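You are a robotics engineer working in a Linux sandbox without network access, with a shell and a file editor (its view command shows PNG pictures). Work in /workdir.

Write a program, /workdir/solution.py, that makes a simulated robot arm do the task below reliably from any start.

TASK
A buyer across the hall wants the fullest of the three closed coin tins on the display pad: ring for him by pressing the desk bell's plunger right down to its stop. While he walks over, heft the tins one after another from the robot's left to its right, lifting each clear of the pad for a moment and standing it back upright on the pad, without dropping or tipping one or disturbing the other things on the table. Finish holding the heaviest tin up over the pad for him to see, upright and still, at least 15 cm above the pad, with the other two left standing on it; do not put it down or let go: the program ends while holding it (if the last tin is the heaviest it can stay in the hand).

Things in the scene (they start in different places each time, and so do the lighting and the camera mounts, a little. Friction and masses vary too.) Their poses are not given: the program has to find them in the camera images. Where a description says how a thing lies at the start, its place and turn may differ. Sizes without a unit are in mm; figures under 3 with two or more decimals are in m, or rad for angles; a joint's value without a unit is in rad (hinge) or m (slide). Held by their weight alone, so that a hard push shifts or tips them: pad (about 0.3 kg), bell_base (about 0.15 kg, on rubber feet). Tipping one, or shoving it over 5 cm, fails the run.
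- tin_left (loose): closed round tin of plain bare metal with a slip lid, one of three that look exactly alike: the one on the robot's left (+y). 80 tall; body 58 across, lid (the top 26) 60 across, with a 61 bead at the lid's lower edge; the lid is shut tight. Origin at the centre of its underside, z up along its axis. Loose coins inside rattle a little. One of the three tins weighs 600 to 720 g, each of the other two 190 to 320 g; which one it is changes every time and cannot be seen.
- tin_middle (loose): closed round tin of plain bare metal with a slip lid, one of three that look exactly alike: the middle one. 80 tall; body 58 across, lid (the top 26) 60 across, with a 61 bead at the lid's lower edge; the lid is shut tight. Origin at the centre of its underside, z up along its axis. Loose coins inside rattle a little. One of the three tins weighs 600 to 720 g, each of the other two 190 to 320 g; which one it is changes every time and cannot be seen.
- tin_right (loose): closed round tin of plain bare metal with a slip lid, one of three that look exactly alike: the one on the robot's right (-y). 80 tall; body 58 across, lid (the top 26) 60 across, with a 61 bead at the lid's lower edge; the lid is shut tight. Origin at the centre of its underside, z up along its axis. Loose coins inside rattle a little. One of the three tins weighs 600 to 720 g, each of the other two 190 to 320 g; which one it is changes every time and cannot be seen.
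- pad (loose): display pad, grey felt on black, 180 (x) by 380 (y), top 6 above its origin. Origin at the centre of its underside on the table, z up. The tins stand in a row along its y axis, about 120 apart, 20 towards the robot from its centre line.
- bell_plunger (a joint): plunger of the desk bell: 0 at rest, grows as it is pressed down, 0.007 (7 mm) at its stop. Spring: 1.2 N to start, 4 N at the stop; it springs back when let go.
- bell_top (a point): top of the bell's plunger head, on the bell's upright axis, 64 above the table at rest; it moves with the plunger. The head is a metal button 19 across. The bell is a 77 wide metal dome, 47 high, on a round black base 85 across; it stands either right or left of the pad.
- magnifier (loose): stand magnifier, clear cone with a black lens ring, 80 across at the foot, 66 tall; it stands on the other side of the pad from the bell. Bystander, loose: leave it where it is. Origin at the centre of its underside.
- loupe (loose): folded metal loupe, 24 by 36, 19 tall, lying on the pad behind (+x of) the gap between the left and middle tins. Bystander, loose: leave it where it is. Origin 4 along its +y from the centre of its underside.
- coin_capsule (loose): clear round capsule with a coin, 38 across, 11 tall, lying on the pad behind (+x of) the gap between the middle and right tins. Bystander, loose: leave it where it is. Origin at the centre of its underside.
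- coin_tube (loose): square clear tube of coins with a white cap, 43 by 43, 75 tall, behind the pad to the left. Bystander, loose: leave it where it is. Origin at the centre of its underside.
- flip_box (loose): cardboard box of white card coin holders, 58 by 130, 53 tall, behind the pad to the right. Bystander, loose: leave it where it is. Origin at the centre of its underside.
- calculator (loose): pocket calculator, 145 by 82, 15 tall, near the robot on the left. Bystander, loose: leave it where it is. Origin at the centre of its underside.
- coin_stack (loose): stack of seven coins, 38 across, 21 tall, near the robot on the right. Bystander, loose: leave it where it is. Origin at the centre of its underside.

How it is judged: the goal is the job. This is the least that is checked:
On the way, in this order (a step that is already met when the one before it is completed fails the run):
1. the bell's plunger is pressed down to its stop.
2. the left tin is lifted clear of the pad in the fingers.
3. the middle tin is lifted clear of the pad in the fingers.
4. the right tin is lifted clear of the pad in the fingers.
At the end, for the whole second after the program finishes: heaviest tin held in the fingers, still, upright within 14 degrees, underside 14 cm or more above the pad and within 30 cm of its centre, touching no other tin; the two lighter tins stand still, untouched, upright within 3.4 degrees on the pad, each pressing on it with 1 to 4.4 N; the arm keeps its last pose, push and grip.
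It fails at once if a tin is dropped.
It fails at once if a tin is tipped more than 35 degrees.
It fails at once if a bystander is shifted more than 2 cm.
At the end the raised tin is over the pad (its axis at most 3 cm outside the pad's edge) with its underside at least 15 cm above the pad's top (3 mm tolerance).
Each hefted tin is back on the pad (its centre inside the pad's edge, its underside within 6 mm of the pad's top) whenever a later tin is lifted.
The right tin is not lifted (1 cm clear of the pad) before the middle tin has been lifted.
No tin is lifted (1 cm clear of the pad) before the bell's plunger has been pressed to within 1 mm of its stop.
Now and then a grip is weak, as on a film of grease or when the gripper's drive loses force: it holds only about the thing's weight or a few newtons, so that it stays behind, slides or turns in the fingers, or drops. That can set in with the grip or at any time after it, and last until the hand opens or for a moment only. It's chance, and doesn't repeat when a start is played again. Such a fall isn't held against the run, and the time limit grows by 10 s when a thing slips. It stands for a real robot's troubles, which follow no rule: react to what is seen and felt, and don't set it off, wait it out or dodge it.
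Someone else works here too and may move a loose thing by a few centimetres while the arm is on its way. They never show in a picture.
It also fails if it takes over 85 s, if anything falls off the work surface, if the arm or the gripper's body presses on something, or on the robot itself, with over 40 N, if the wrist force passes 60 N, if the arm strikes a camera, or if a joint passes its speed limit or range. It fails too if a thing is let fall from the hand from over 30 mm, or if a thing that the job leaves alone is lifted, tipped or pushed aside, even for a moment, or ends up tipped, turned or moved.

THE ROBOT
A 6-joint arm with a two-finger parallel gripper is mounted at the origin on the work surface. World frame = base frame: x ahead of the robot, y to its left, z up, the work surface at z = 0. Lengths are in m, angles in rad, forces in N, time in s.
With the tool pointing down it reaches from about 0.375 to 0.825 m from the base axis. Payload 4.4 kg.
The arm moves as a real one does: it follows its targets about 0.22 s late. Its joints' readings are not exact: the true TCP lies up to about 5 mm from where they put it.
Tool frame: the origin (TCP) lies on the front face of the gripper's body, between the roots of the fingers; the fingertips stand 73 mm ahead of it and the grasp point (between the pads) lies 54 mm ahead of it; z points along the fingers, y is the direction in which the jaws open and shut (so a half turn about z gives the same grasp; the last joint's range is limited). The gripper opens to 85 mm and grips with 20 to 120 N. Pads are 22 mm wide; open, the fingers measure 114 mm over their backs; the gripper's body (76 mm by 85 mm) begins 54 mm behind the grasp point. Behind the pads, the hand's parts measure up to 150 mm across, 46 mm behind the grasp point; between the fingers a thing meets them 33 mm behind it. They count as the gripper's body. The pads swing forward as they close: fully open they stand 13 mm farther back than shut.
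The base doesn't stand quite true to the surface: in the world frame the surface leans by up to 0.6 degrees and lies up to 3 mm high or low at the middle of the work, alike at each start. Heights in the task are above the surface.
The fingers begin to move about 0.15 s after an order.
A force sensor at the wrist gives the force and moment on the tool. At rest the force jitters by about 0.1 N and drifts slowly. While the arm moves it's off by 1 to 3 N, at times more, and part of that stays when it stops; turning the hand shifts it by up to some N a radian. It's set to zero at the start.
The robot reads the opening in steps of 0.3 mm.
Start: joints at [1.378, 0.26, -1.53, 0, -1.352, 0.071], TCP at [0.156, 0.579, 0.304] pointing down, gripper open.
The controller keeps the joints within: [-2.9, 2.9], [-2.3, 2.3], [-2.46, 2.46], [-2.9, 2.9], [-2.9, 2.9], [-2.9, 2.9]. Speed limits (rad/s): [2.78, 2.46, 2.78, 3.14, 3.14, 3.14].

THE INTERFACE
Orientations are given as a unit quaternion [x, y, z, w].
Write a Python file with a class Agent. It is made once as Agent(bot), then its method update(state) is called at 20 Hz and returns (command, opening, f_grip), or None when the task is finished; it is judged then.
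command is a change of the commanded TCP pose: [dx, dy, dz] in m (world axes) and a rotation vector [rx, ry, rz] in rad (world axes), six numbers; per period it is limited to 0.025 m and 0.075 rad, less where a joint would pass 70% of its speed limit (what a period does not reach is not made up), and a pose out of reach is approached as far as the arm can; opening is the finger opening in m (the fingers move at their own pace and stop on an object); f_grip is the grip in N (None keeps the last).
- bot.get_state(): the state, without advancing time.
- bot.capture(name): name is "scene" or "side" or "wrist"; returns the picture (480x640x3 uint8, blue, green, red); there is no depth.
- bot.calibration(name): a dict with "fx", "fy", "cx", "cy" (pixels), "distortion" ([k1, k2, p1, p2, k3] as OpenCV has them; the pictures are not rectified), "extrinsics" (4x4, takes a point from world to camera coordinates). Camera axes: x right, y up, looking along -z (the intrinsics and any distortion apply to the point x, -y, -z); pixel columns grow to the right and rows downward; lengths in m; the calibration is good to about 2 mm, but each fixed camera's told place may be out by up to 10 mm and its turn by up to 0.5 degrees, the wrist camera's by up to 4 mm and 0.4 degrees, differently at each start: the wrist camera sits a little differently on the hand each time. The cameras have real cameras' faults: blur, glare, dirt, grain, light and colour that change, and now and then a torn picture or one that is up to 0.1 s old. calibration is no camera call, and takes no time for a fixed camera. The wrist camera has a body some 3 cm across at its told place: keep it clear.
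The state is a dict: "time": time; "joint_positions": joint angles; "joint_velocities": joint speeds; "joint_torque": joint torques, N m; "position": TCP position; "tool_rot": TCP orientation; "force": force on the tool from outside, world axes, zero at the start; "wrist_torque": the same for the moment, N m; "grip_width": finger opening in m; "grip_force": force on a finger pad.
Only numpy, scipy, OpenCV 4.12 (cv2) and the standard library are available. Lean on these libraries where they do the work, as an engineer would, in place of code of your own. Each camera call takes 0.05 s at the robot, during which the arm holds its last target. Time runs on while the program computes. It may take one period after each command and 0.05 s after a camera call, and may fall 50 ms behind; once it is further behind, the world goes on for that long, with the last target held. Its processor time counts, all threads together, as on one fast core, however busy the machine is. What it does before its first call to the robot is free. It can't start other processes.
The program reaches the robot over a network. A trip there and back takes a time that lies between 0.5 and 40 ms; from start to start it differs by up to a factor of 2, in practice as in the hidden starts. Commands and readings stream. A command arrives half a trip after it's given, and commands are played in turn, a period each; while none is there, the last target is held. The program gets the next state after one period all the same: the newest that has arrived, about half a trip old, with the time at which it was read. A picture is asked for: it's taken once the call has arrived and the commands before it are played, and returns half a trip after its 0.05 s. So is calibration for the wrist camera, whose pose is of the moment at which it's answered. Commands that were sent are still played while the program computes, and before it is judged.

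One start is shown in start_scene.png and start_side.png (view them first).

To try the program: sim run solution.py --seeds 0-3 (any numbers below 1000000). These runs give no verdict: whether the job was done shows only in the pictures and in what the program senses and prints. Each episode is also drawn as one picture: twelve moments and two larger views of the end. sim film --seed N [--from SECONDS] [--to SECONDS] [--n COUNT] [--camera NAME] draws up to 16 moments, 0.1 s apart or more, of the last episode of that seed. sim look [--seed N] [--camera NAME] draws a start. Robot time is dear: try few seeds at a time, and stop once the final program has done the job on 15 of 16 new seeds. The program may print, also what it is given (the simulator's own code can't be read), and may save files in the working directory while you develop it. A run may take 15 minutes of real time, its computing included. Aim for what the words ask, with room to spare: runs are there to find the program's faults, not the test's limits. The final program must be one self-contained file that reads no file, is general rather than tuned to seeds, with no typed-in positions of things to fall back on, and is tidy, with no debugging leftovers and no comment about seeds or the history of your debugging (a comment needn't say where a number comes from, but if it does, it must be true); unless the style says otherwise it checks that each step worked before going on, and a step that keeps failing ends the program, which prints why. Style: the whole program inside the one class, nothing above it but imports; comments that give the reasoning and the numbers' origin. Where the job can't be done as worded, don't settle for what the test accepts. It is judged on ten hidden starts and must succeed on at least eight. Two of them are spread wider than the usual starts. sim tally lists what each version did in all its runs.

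View /workdir/start_scene.png

View /workdir/start_side.png

```bash
cd /workdir; ls -la; sim --help; sim run --help; sim look --help; sim film --help; nproc; python3 -V
```

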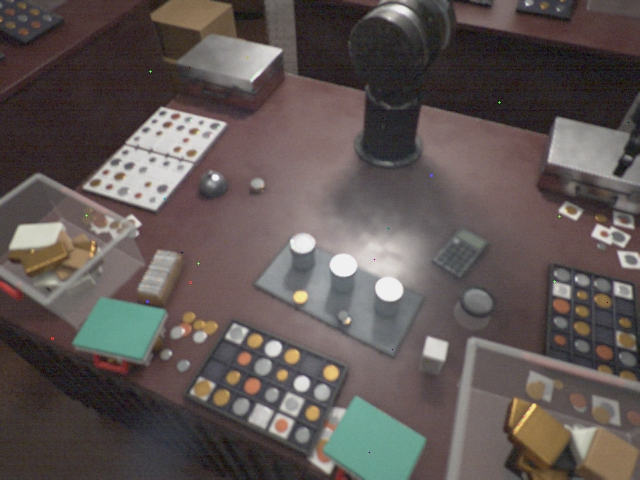

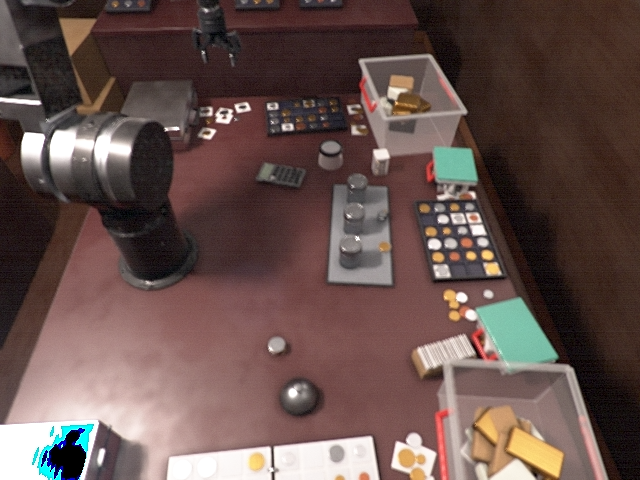

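```text
total 968
drwxr-xr-x  3 agent agent   4096 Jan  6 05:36 .
drwxr-xr-x 23 root  root    4096 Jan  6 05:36 ..
drwxr-xr-x  2 agent agent   4096 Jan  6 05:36 pics
-rw-r--r--  1 agent agent 478579 Jan  1  1970 start_scene.png
-rw-r--r--  1 agent agent 497037 Jan  1  1970 start_side.png
usage: sim [-h] {run,look,film,tally} ...

positional arguments:
  {run,look,film,tally}

options:
  -h, --help            show this help message and exit
usage: sim run [-h] [--seeds SEEDS] [--film] program

positional arguments:
  program

options:
  -h, --help     show this help message and exit
  --seeds SEEDS
  --film
usage: sim look [-h] [--seed SEED] [--camera CAMERA]

options:
  -h, --help       show this help message and exit
  --seed SEED
  --camera CAMERA
usage: sim film [-h] [--seed SEED] [--from START] [--to STOP] [--n N]
                [--camera CAMERA]

options:
  -h, --help       show this help message and exit
  --seed SEED
  --from START
  --to STOP
  --n N
  --camera CAMERA
4
Python 3.13.15
```

```bash
cd /workdir; ls pics; for s in 0 1 2 3 4 5; do sim look --seed $s; done; sim look --seed 0 --camera wrist; ls pics; sim tally
```

```text
picture: /workdir/pics/look_1.png
picture: /workdir/pics/look_2.png
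picture: /workdir/pics/look_3.png
picture: /workdir/pics/look_4.png
picture: /workdir/pics/look_5.png
picture: /workdir/pics/look_6.png
picture: /workdir/pics/look_7.png
look_1.png
look_2.png
look_3.png
look_4.png
look_5.png
look_6.png
look_7.png
no runs yet
```

```bash
cd /workdir; python3 -c "
import cv2,numpy as np
ims=[cv2.imread(f'pics/look_{i}.png') for i in range(1,8)]
print([i.shape for i in ims])
"
```

View /workdir/pics/look_1.png

View /workdir/pics/look_7.png

```text
[(480, 640, 3), (480, 640, 3), (480, 640, 3), (480, 640, 3), (480, 640, 3), (480, 640, 3), (480, 640, 3)]
```

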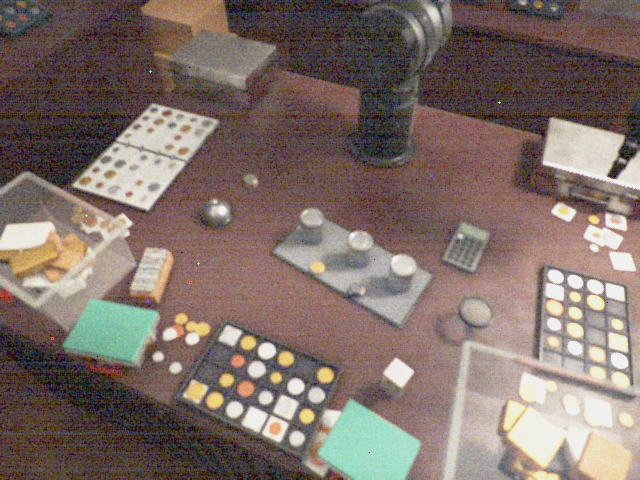

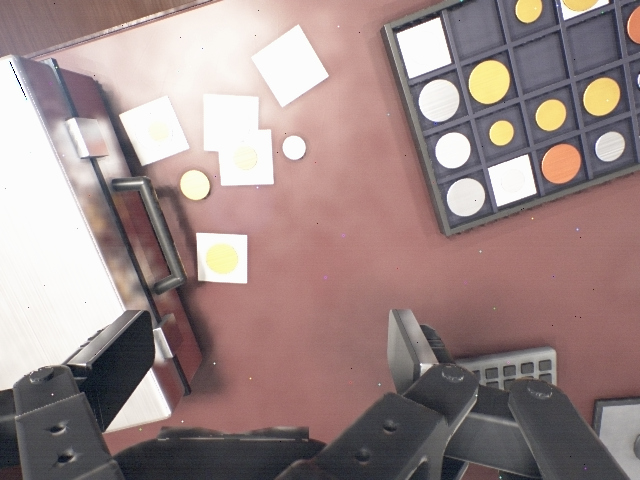

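```bash
cd /workdir; for s in 1 2 3 4 5 6; do sim look --seed $s --camera side; done; python3 -c "
import cv2,numpy as np
ims=[cv2.imread(f'pics/look_{i}.png') for i in range(1,7)]
cv2.imwrite('m1.png',np.vstack([np.hstack(ims[:3]),np.hstack(ims[3:])]))
ims=[cv2.imread(f'pics/look_{i}.png') for i in range(8,14)]
cv2.imwrite('m2.png',np.vstack([np.hstack(ims[:3]),np.hstack(ims[3:])]))
"
```

View /workdir/m1.png

View /workdir/m2.png

```text
picture: /workdir/pics/look_8.png
picture: /workdir/pics/look_9.png
picture: /workdir/pics/look_10.png
picture: /workdir/pics/look_11.png
picture: /workdir/pics/look_12.png
picture: /workdir/pics/look_13.png
```

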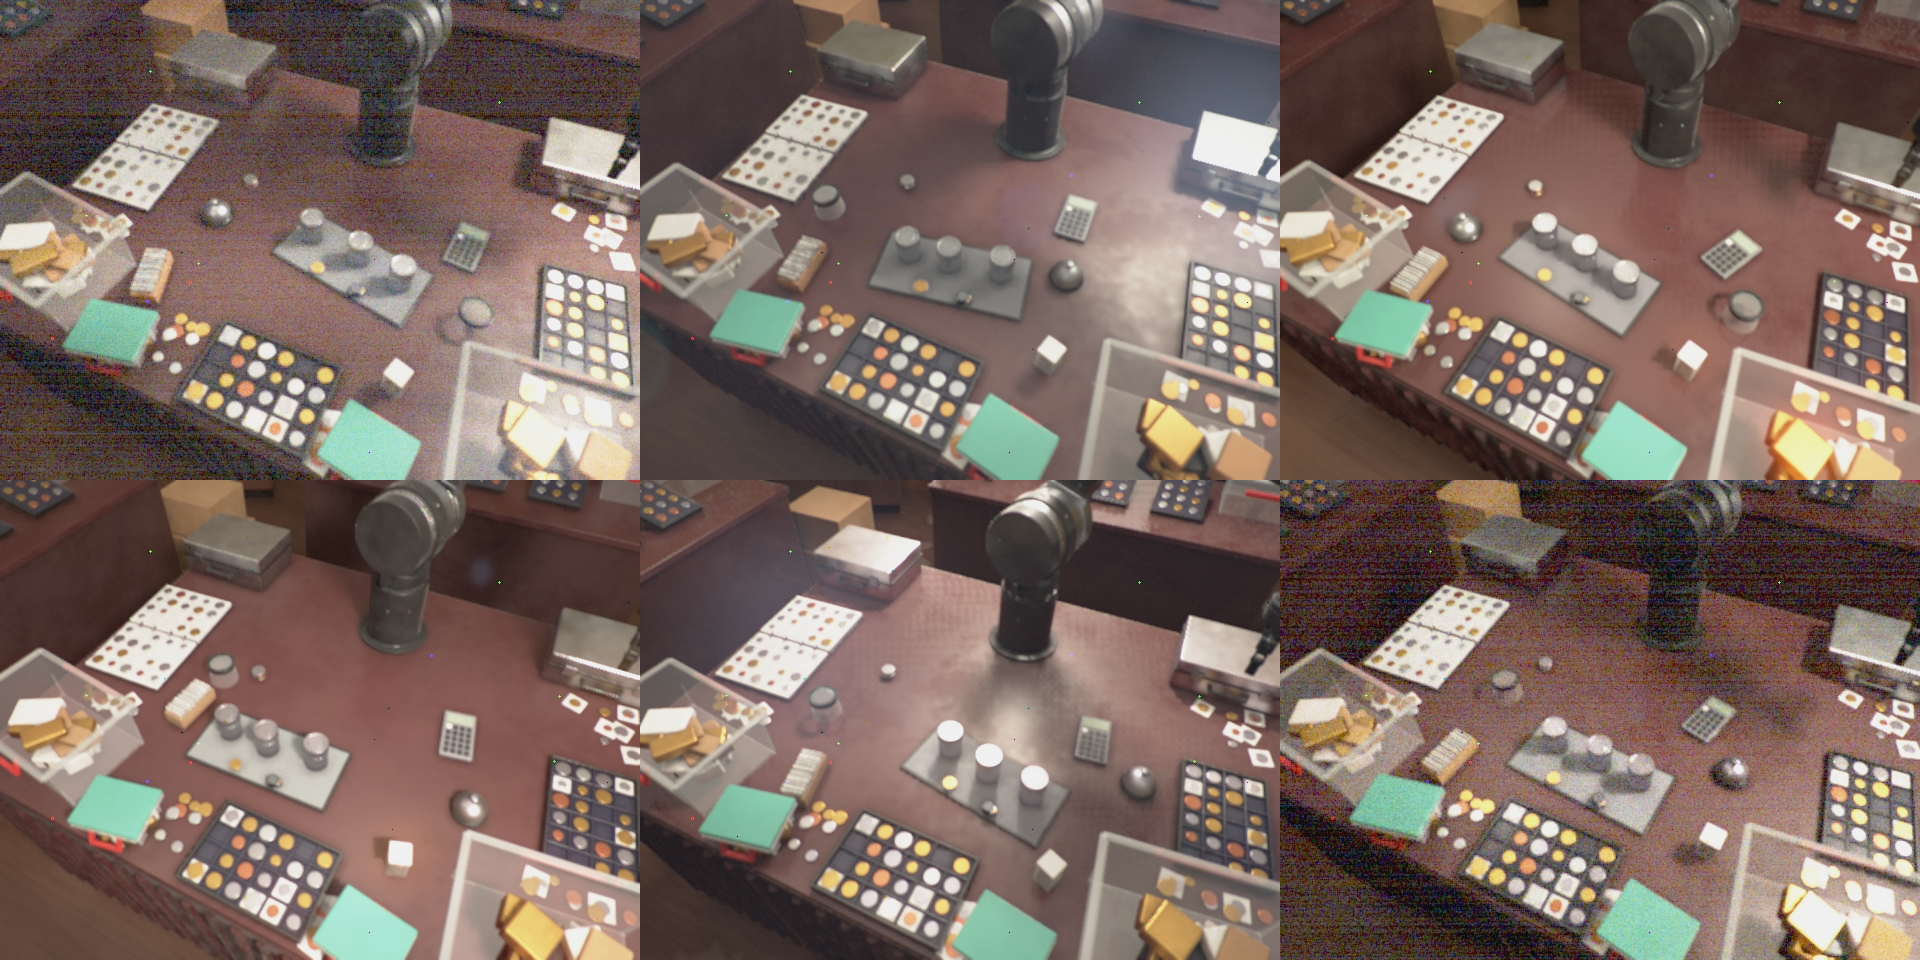

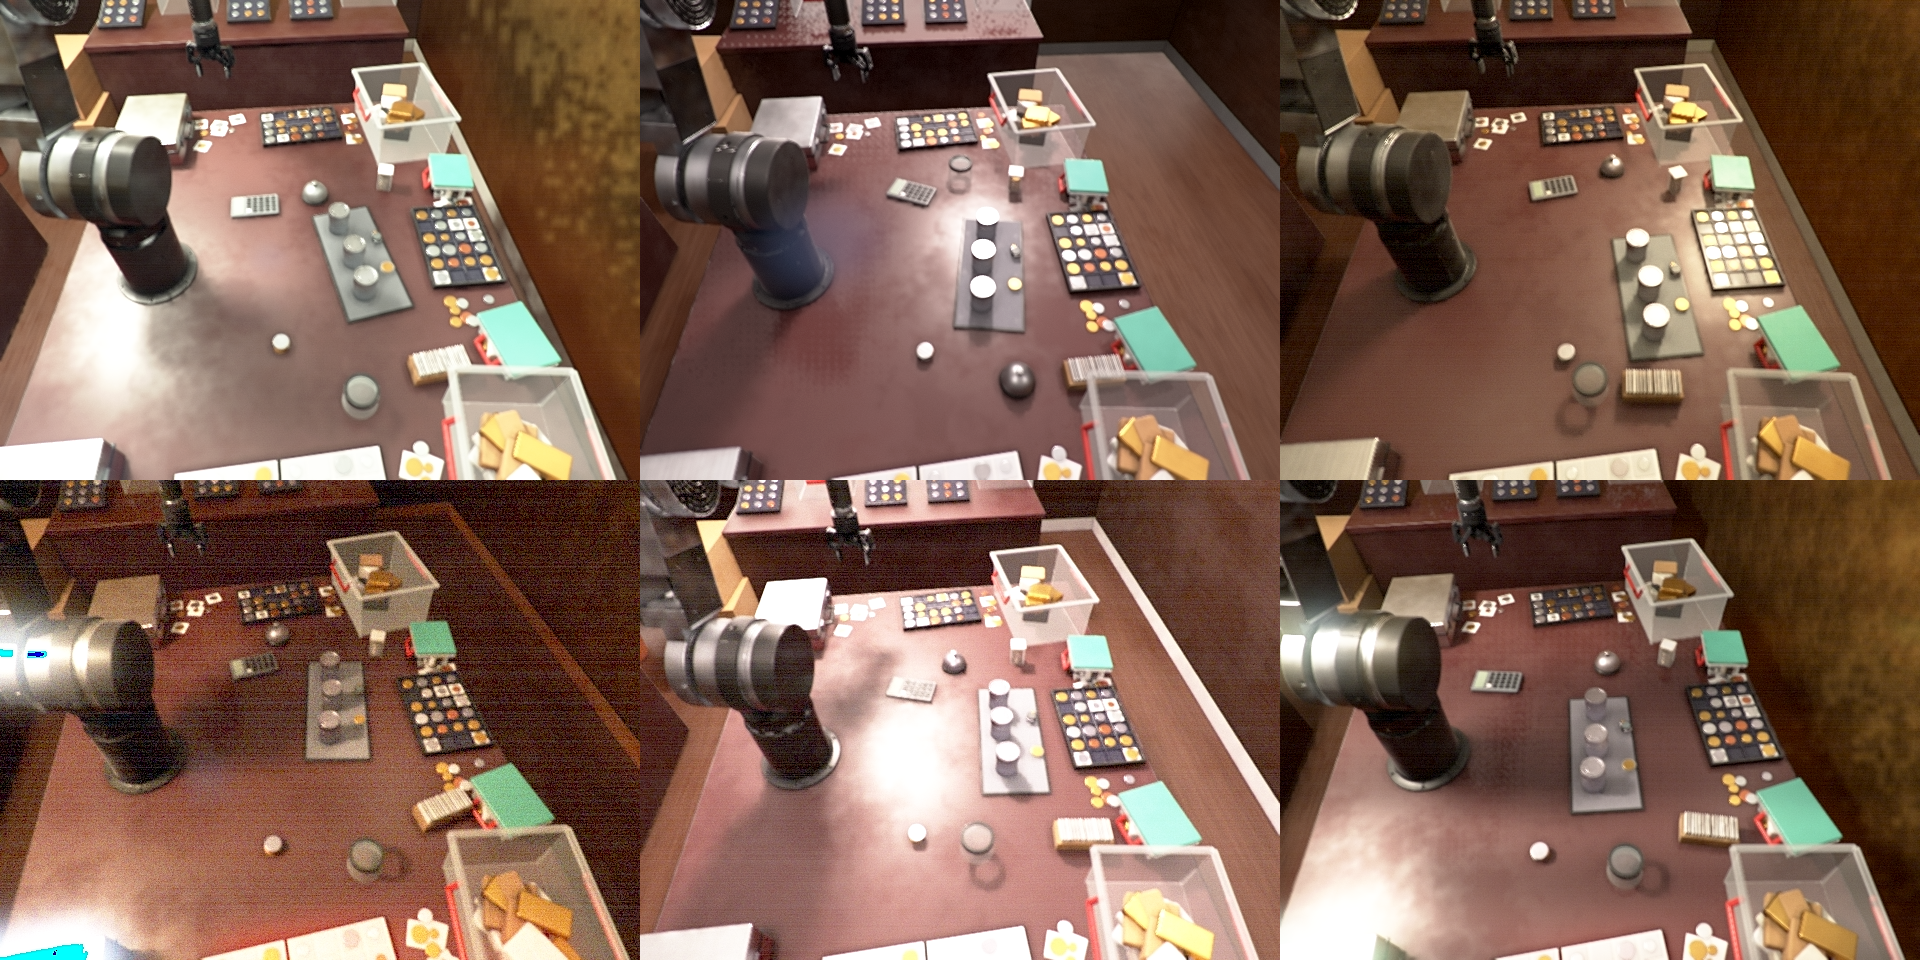

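```bash
cd /workdir; mkdir -p data; cat > probe0.py <<'E'
import numpy as np, cv2
from scipy.spatial.transform import Rotation as R
np.set_printoptions(precision=4,suppress=True)
class Agent:
    def __init__(s,bot):
        s.bot=bot
        st=bot.get_state(); print(st)
        for n in ('scene','side','wrist'):
            c=bot.calibration(n); print(n,c); T=np.linalg.inv(np.array(c['extrinsics'])); print(T)
        H=np.eye(4);H[:3,:3]=R.from_quat(st['tool_rot']).as_matrix();H[:3,3]=st['position']
        print(H); print(np.linalg.inv(H)@T)
    def update(s,st):
        print(st['time']); return None
E
sim run probe0.py --seeds 0
```

```text
seed 0: ran (1.34 s)
  peaks (forces smoothed over 0.04 s; joint_speed as a share of its limit): {'wrist_N': 0.03, 'joint_speed': 0.0}
  printed:
    {'time': 0.0, 'joint_positions': array([ 1.3782,  0.2605, -1.5304,  0.0001, -1.3517,  0.0713]), 'joint_velocities': array([ 0.0012, -0.0007, -0.0022, -0.0011, -0.0023, -0.0002]), 'joint_torque': array([ -0.2496, -55.7363,  46.8604,  -1.312 ,   0.0392,   0.0018]), 'position': array([0.1564, 0.579 , 0.3033]), 'tool_rot': array([ 0.794 ,  0.608 , -0.0004,  0.0003]), 'force': array([0., 0., 0.]), 'wrist_torque': array([-0.0001, -0.0011,  0.0006]), 'grip_force': 0.0, 'grip_width': 0.085386}
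    scene {'fx': 461.06, 'fy': 460.9133333333333, 'cx': 322.09999999999997, 'cy': 239.18666666666664, 'distortion': array([ 0.0076, -0.0499, -0.0001, -0.0005,  0.0331]), 'extrinsics': array([[-0.3972,  0.9177,  0.0034,  0.1845],
           [-0.7132, -0.311 ,  0.6282,  0.2911],
           [ 0.5776,  0.2471,  0.778 , -1.4547],
           [ 0.    ,  0.    ,  0.    ,  1.    ]])}
    [[-0.3972 -0.7132  0.5776  1.1211]
     [ 0.9177 -0.311   0.2471  0.2806]
     [ 0.0034  0.6282  0.778   0.9483]
     [ 0.      0.      0.      1.    ]]
    side {'fx': 432.1133333333333, 'fy': 431.56666666666666, 'cx': 324.15333333333336, 'cy': 239.78666666666666, 'distortion': array([-0.0562,  0.0644,  0.0006,  0.0008, -0.0208]), 'extrinsics': array([[ 0.991 , -0.1327, -0.0155, -0.4669],
           [ 0.1126,  0.7673,  0.6313, -0.0933],
           [-0.0719, -0.6274,  0.7753, -1.1727],
           [ 0.    ,  0.    ,  0.    ,  1.    ]])}
    [[ 0.991   0.1126 -0.0719  0.3889]
     [-0.1327  0.7673 -0.6274 -0.7262]
     [-0.0155  0.6313  0.7753  0.9609]
     [ 0.      0.      0.      1.    ]]
    wrist {'fx': 393.48, 'fy': 393.06, 'cx': 321.21, 'cy': 242.27, 'distortion': array([-0.0554,  0.0592, -0.0007,  0.001 , -0.0198]), 'extrinsics': array([[ 0.9653, -0.2612, -0.0005, -0.0197],
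           [ 0.2516,  0.9306, -0.2659, -0.5429],
           [ 0.0699,  0.2565,  0.964 , -0.5369],
           [ 0.    ,  0.    ,  0.    ,  1.    ]])}
    [[ 0.9653  0.2516  0.0699  0.1932]
     [-0.2612  0.9306  0.2565  0.6378]
     [-0.0005 -0.2659  0.964   0.3733]
     [ 0.      0.      0.      1.    ]]
    [[ 0.2608  0.9654 -0.0003  0.1564]
     [ 0.9654 -0.2608 -0.001   0.579 ]
     [-0.0011 -0.     -1.      0.3033]
     [ 0.      0.      0.      1.    ]]
    [[-0.0004  0.9643  0.2649  0.0663]
     [ 1.      0.0003  0.0006  0.0202]
     [ 0.0005  0.2649 -0.9643 -0.07  ]
     [ 0.      0.      0.      1.    ]]
    0.025
1 run
```

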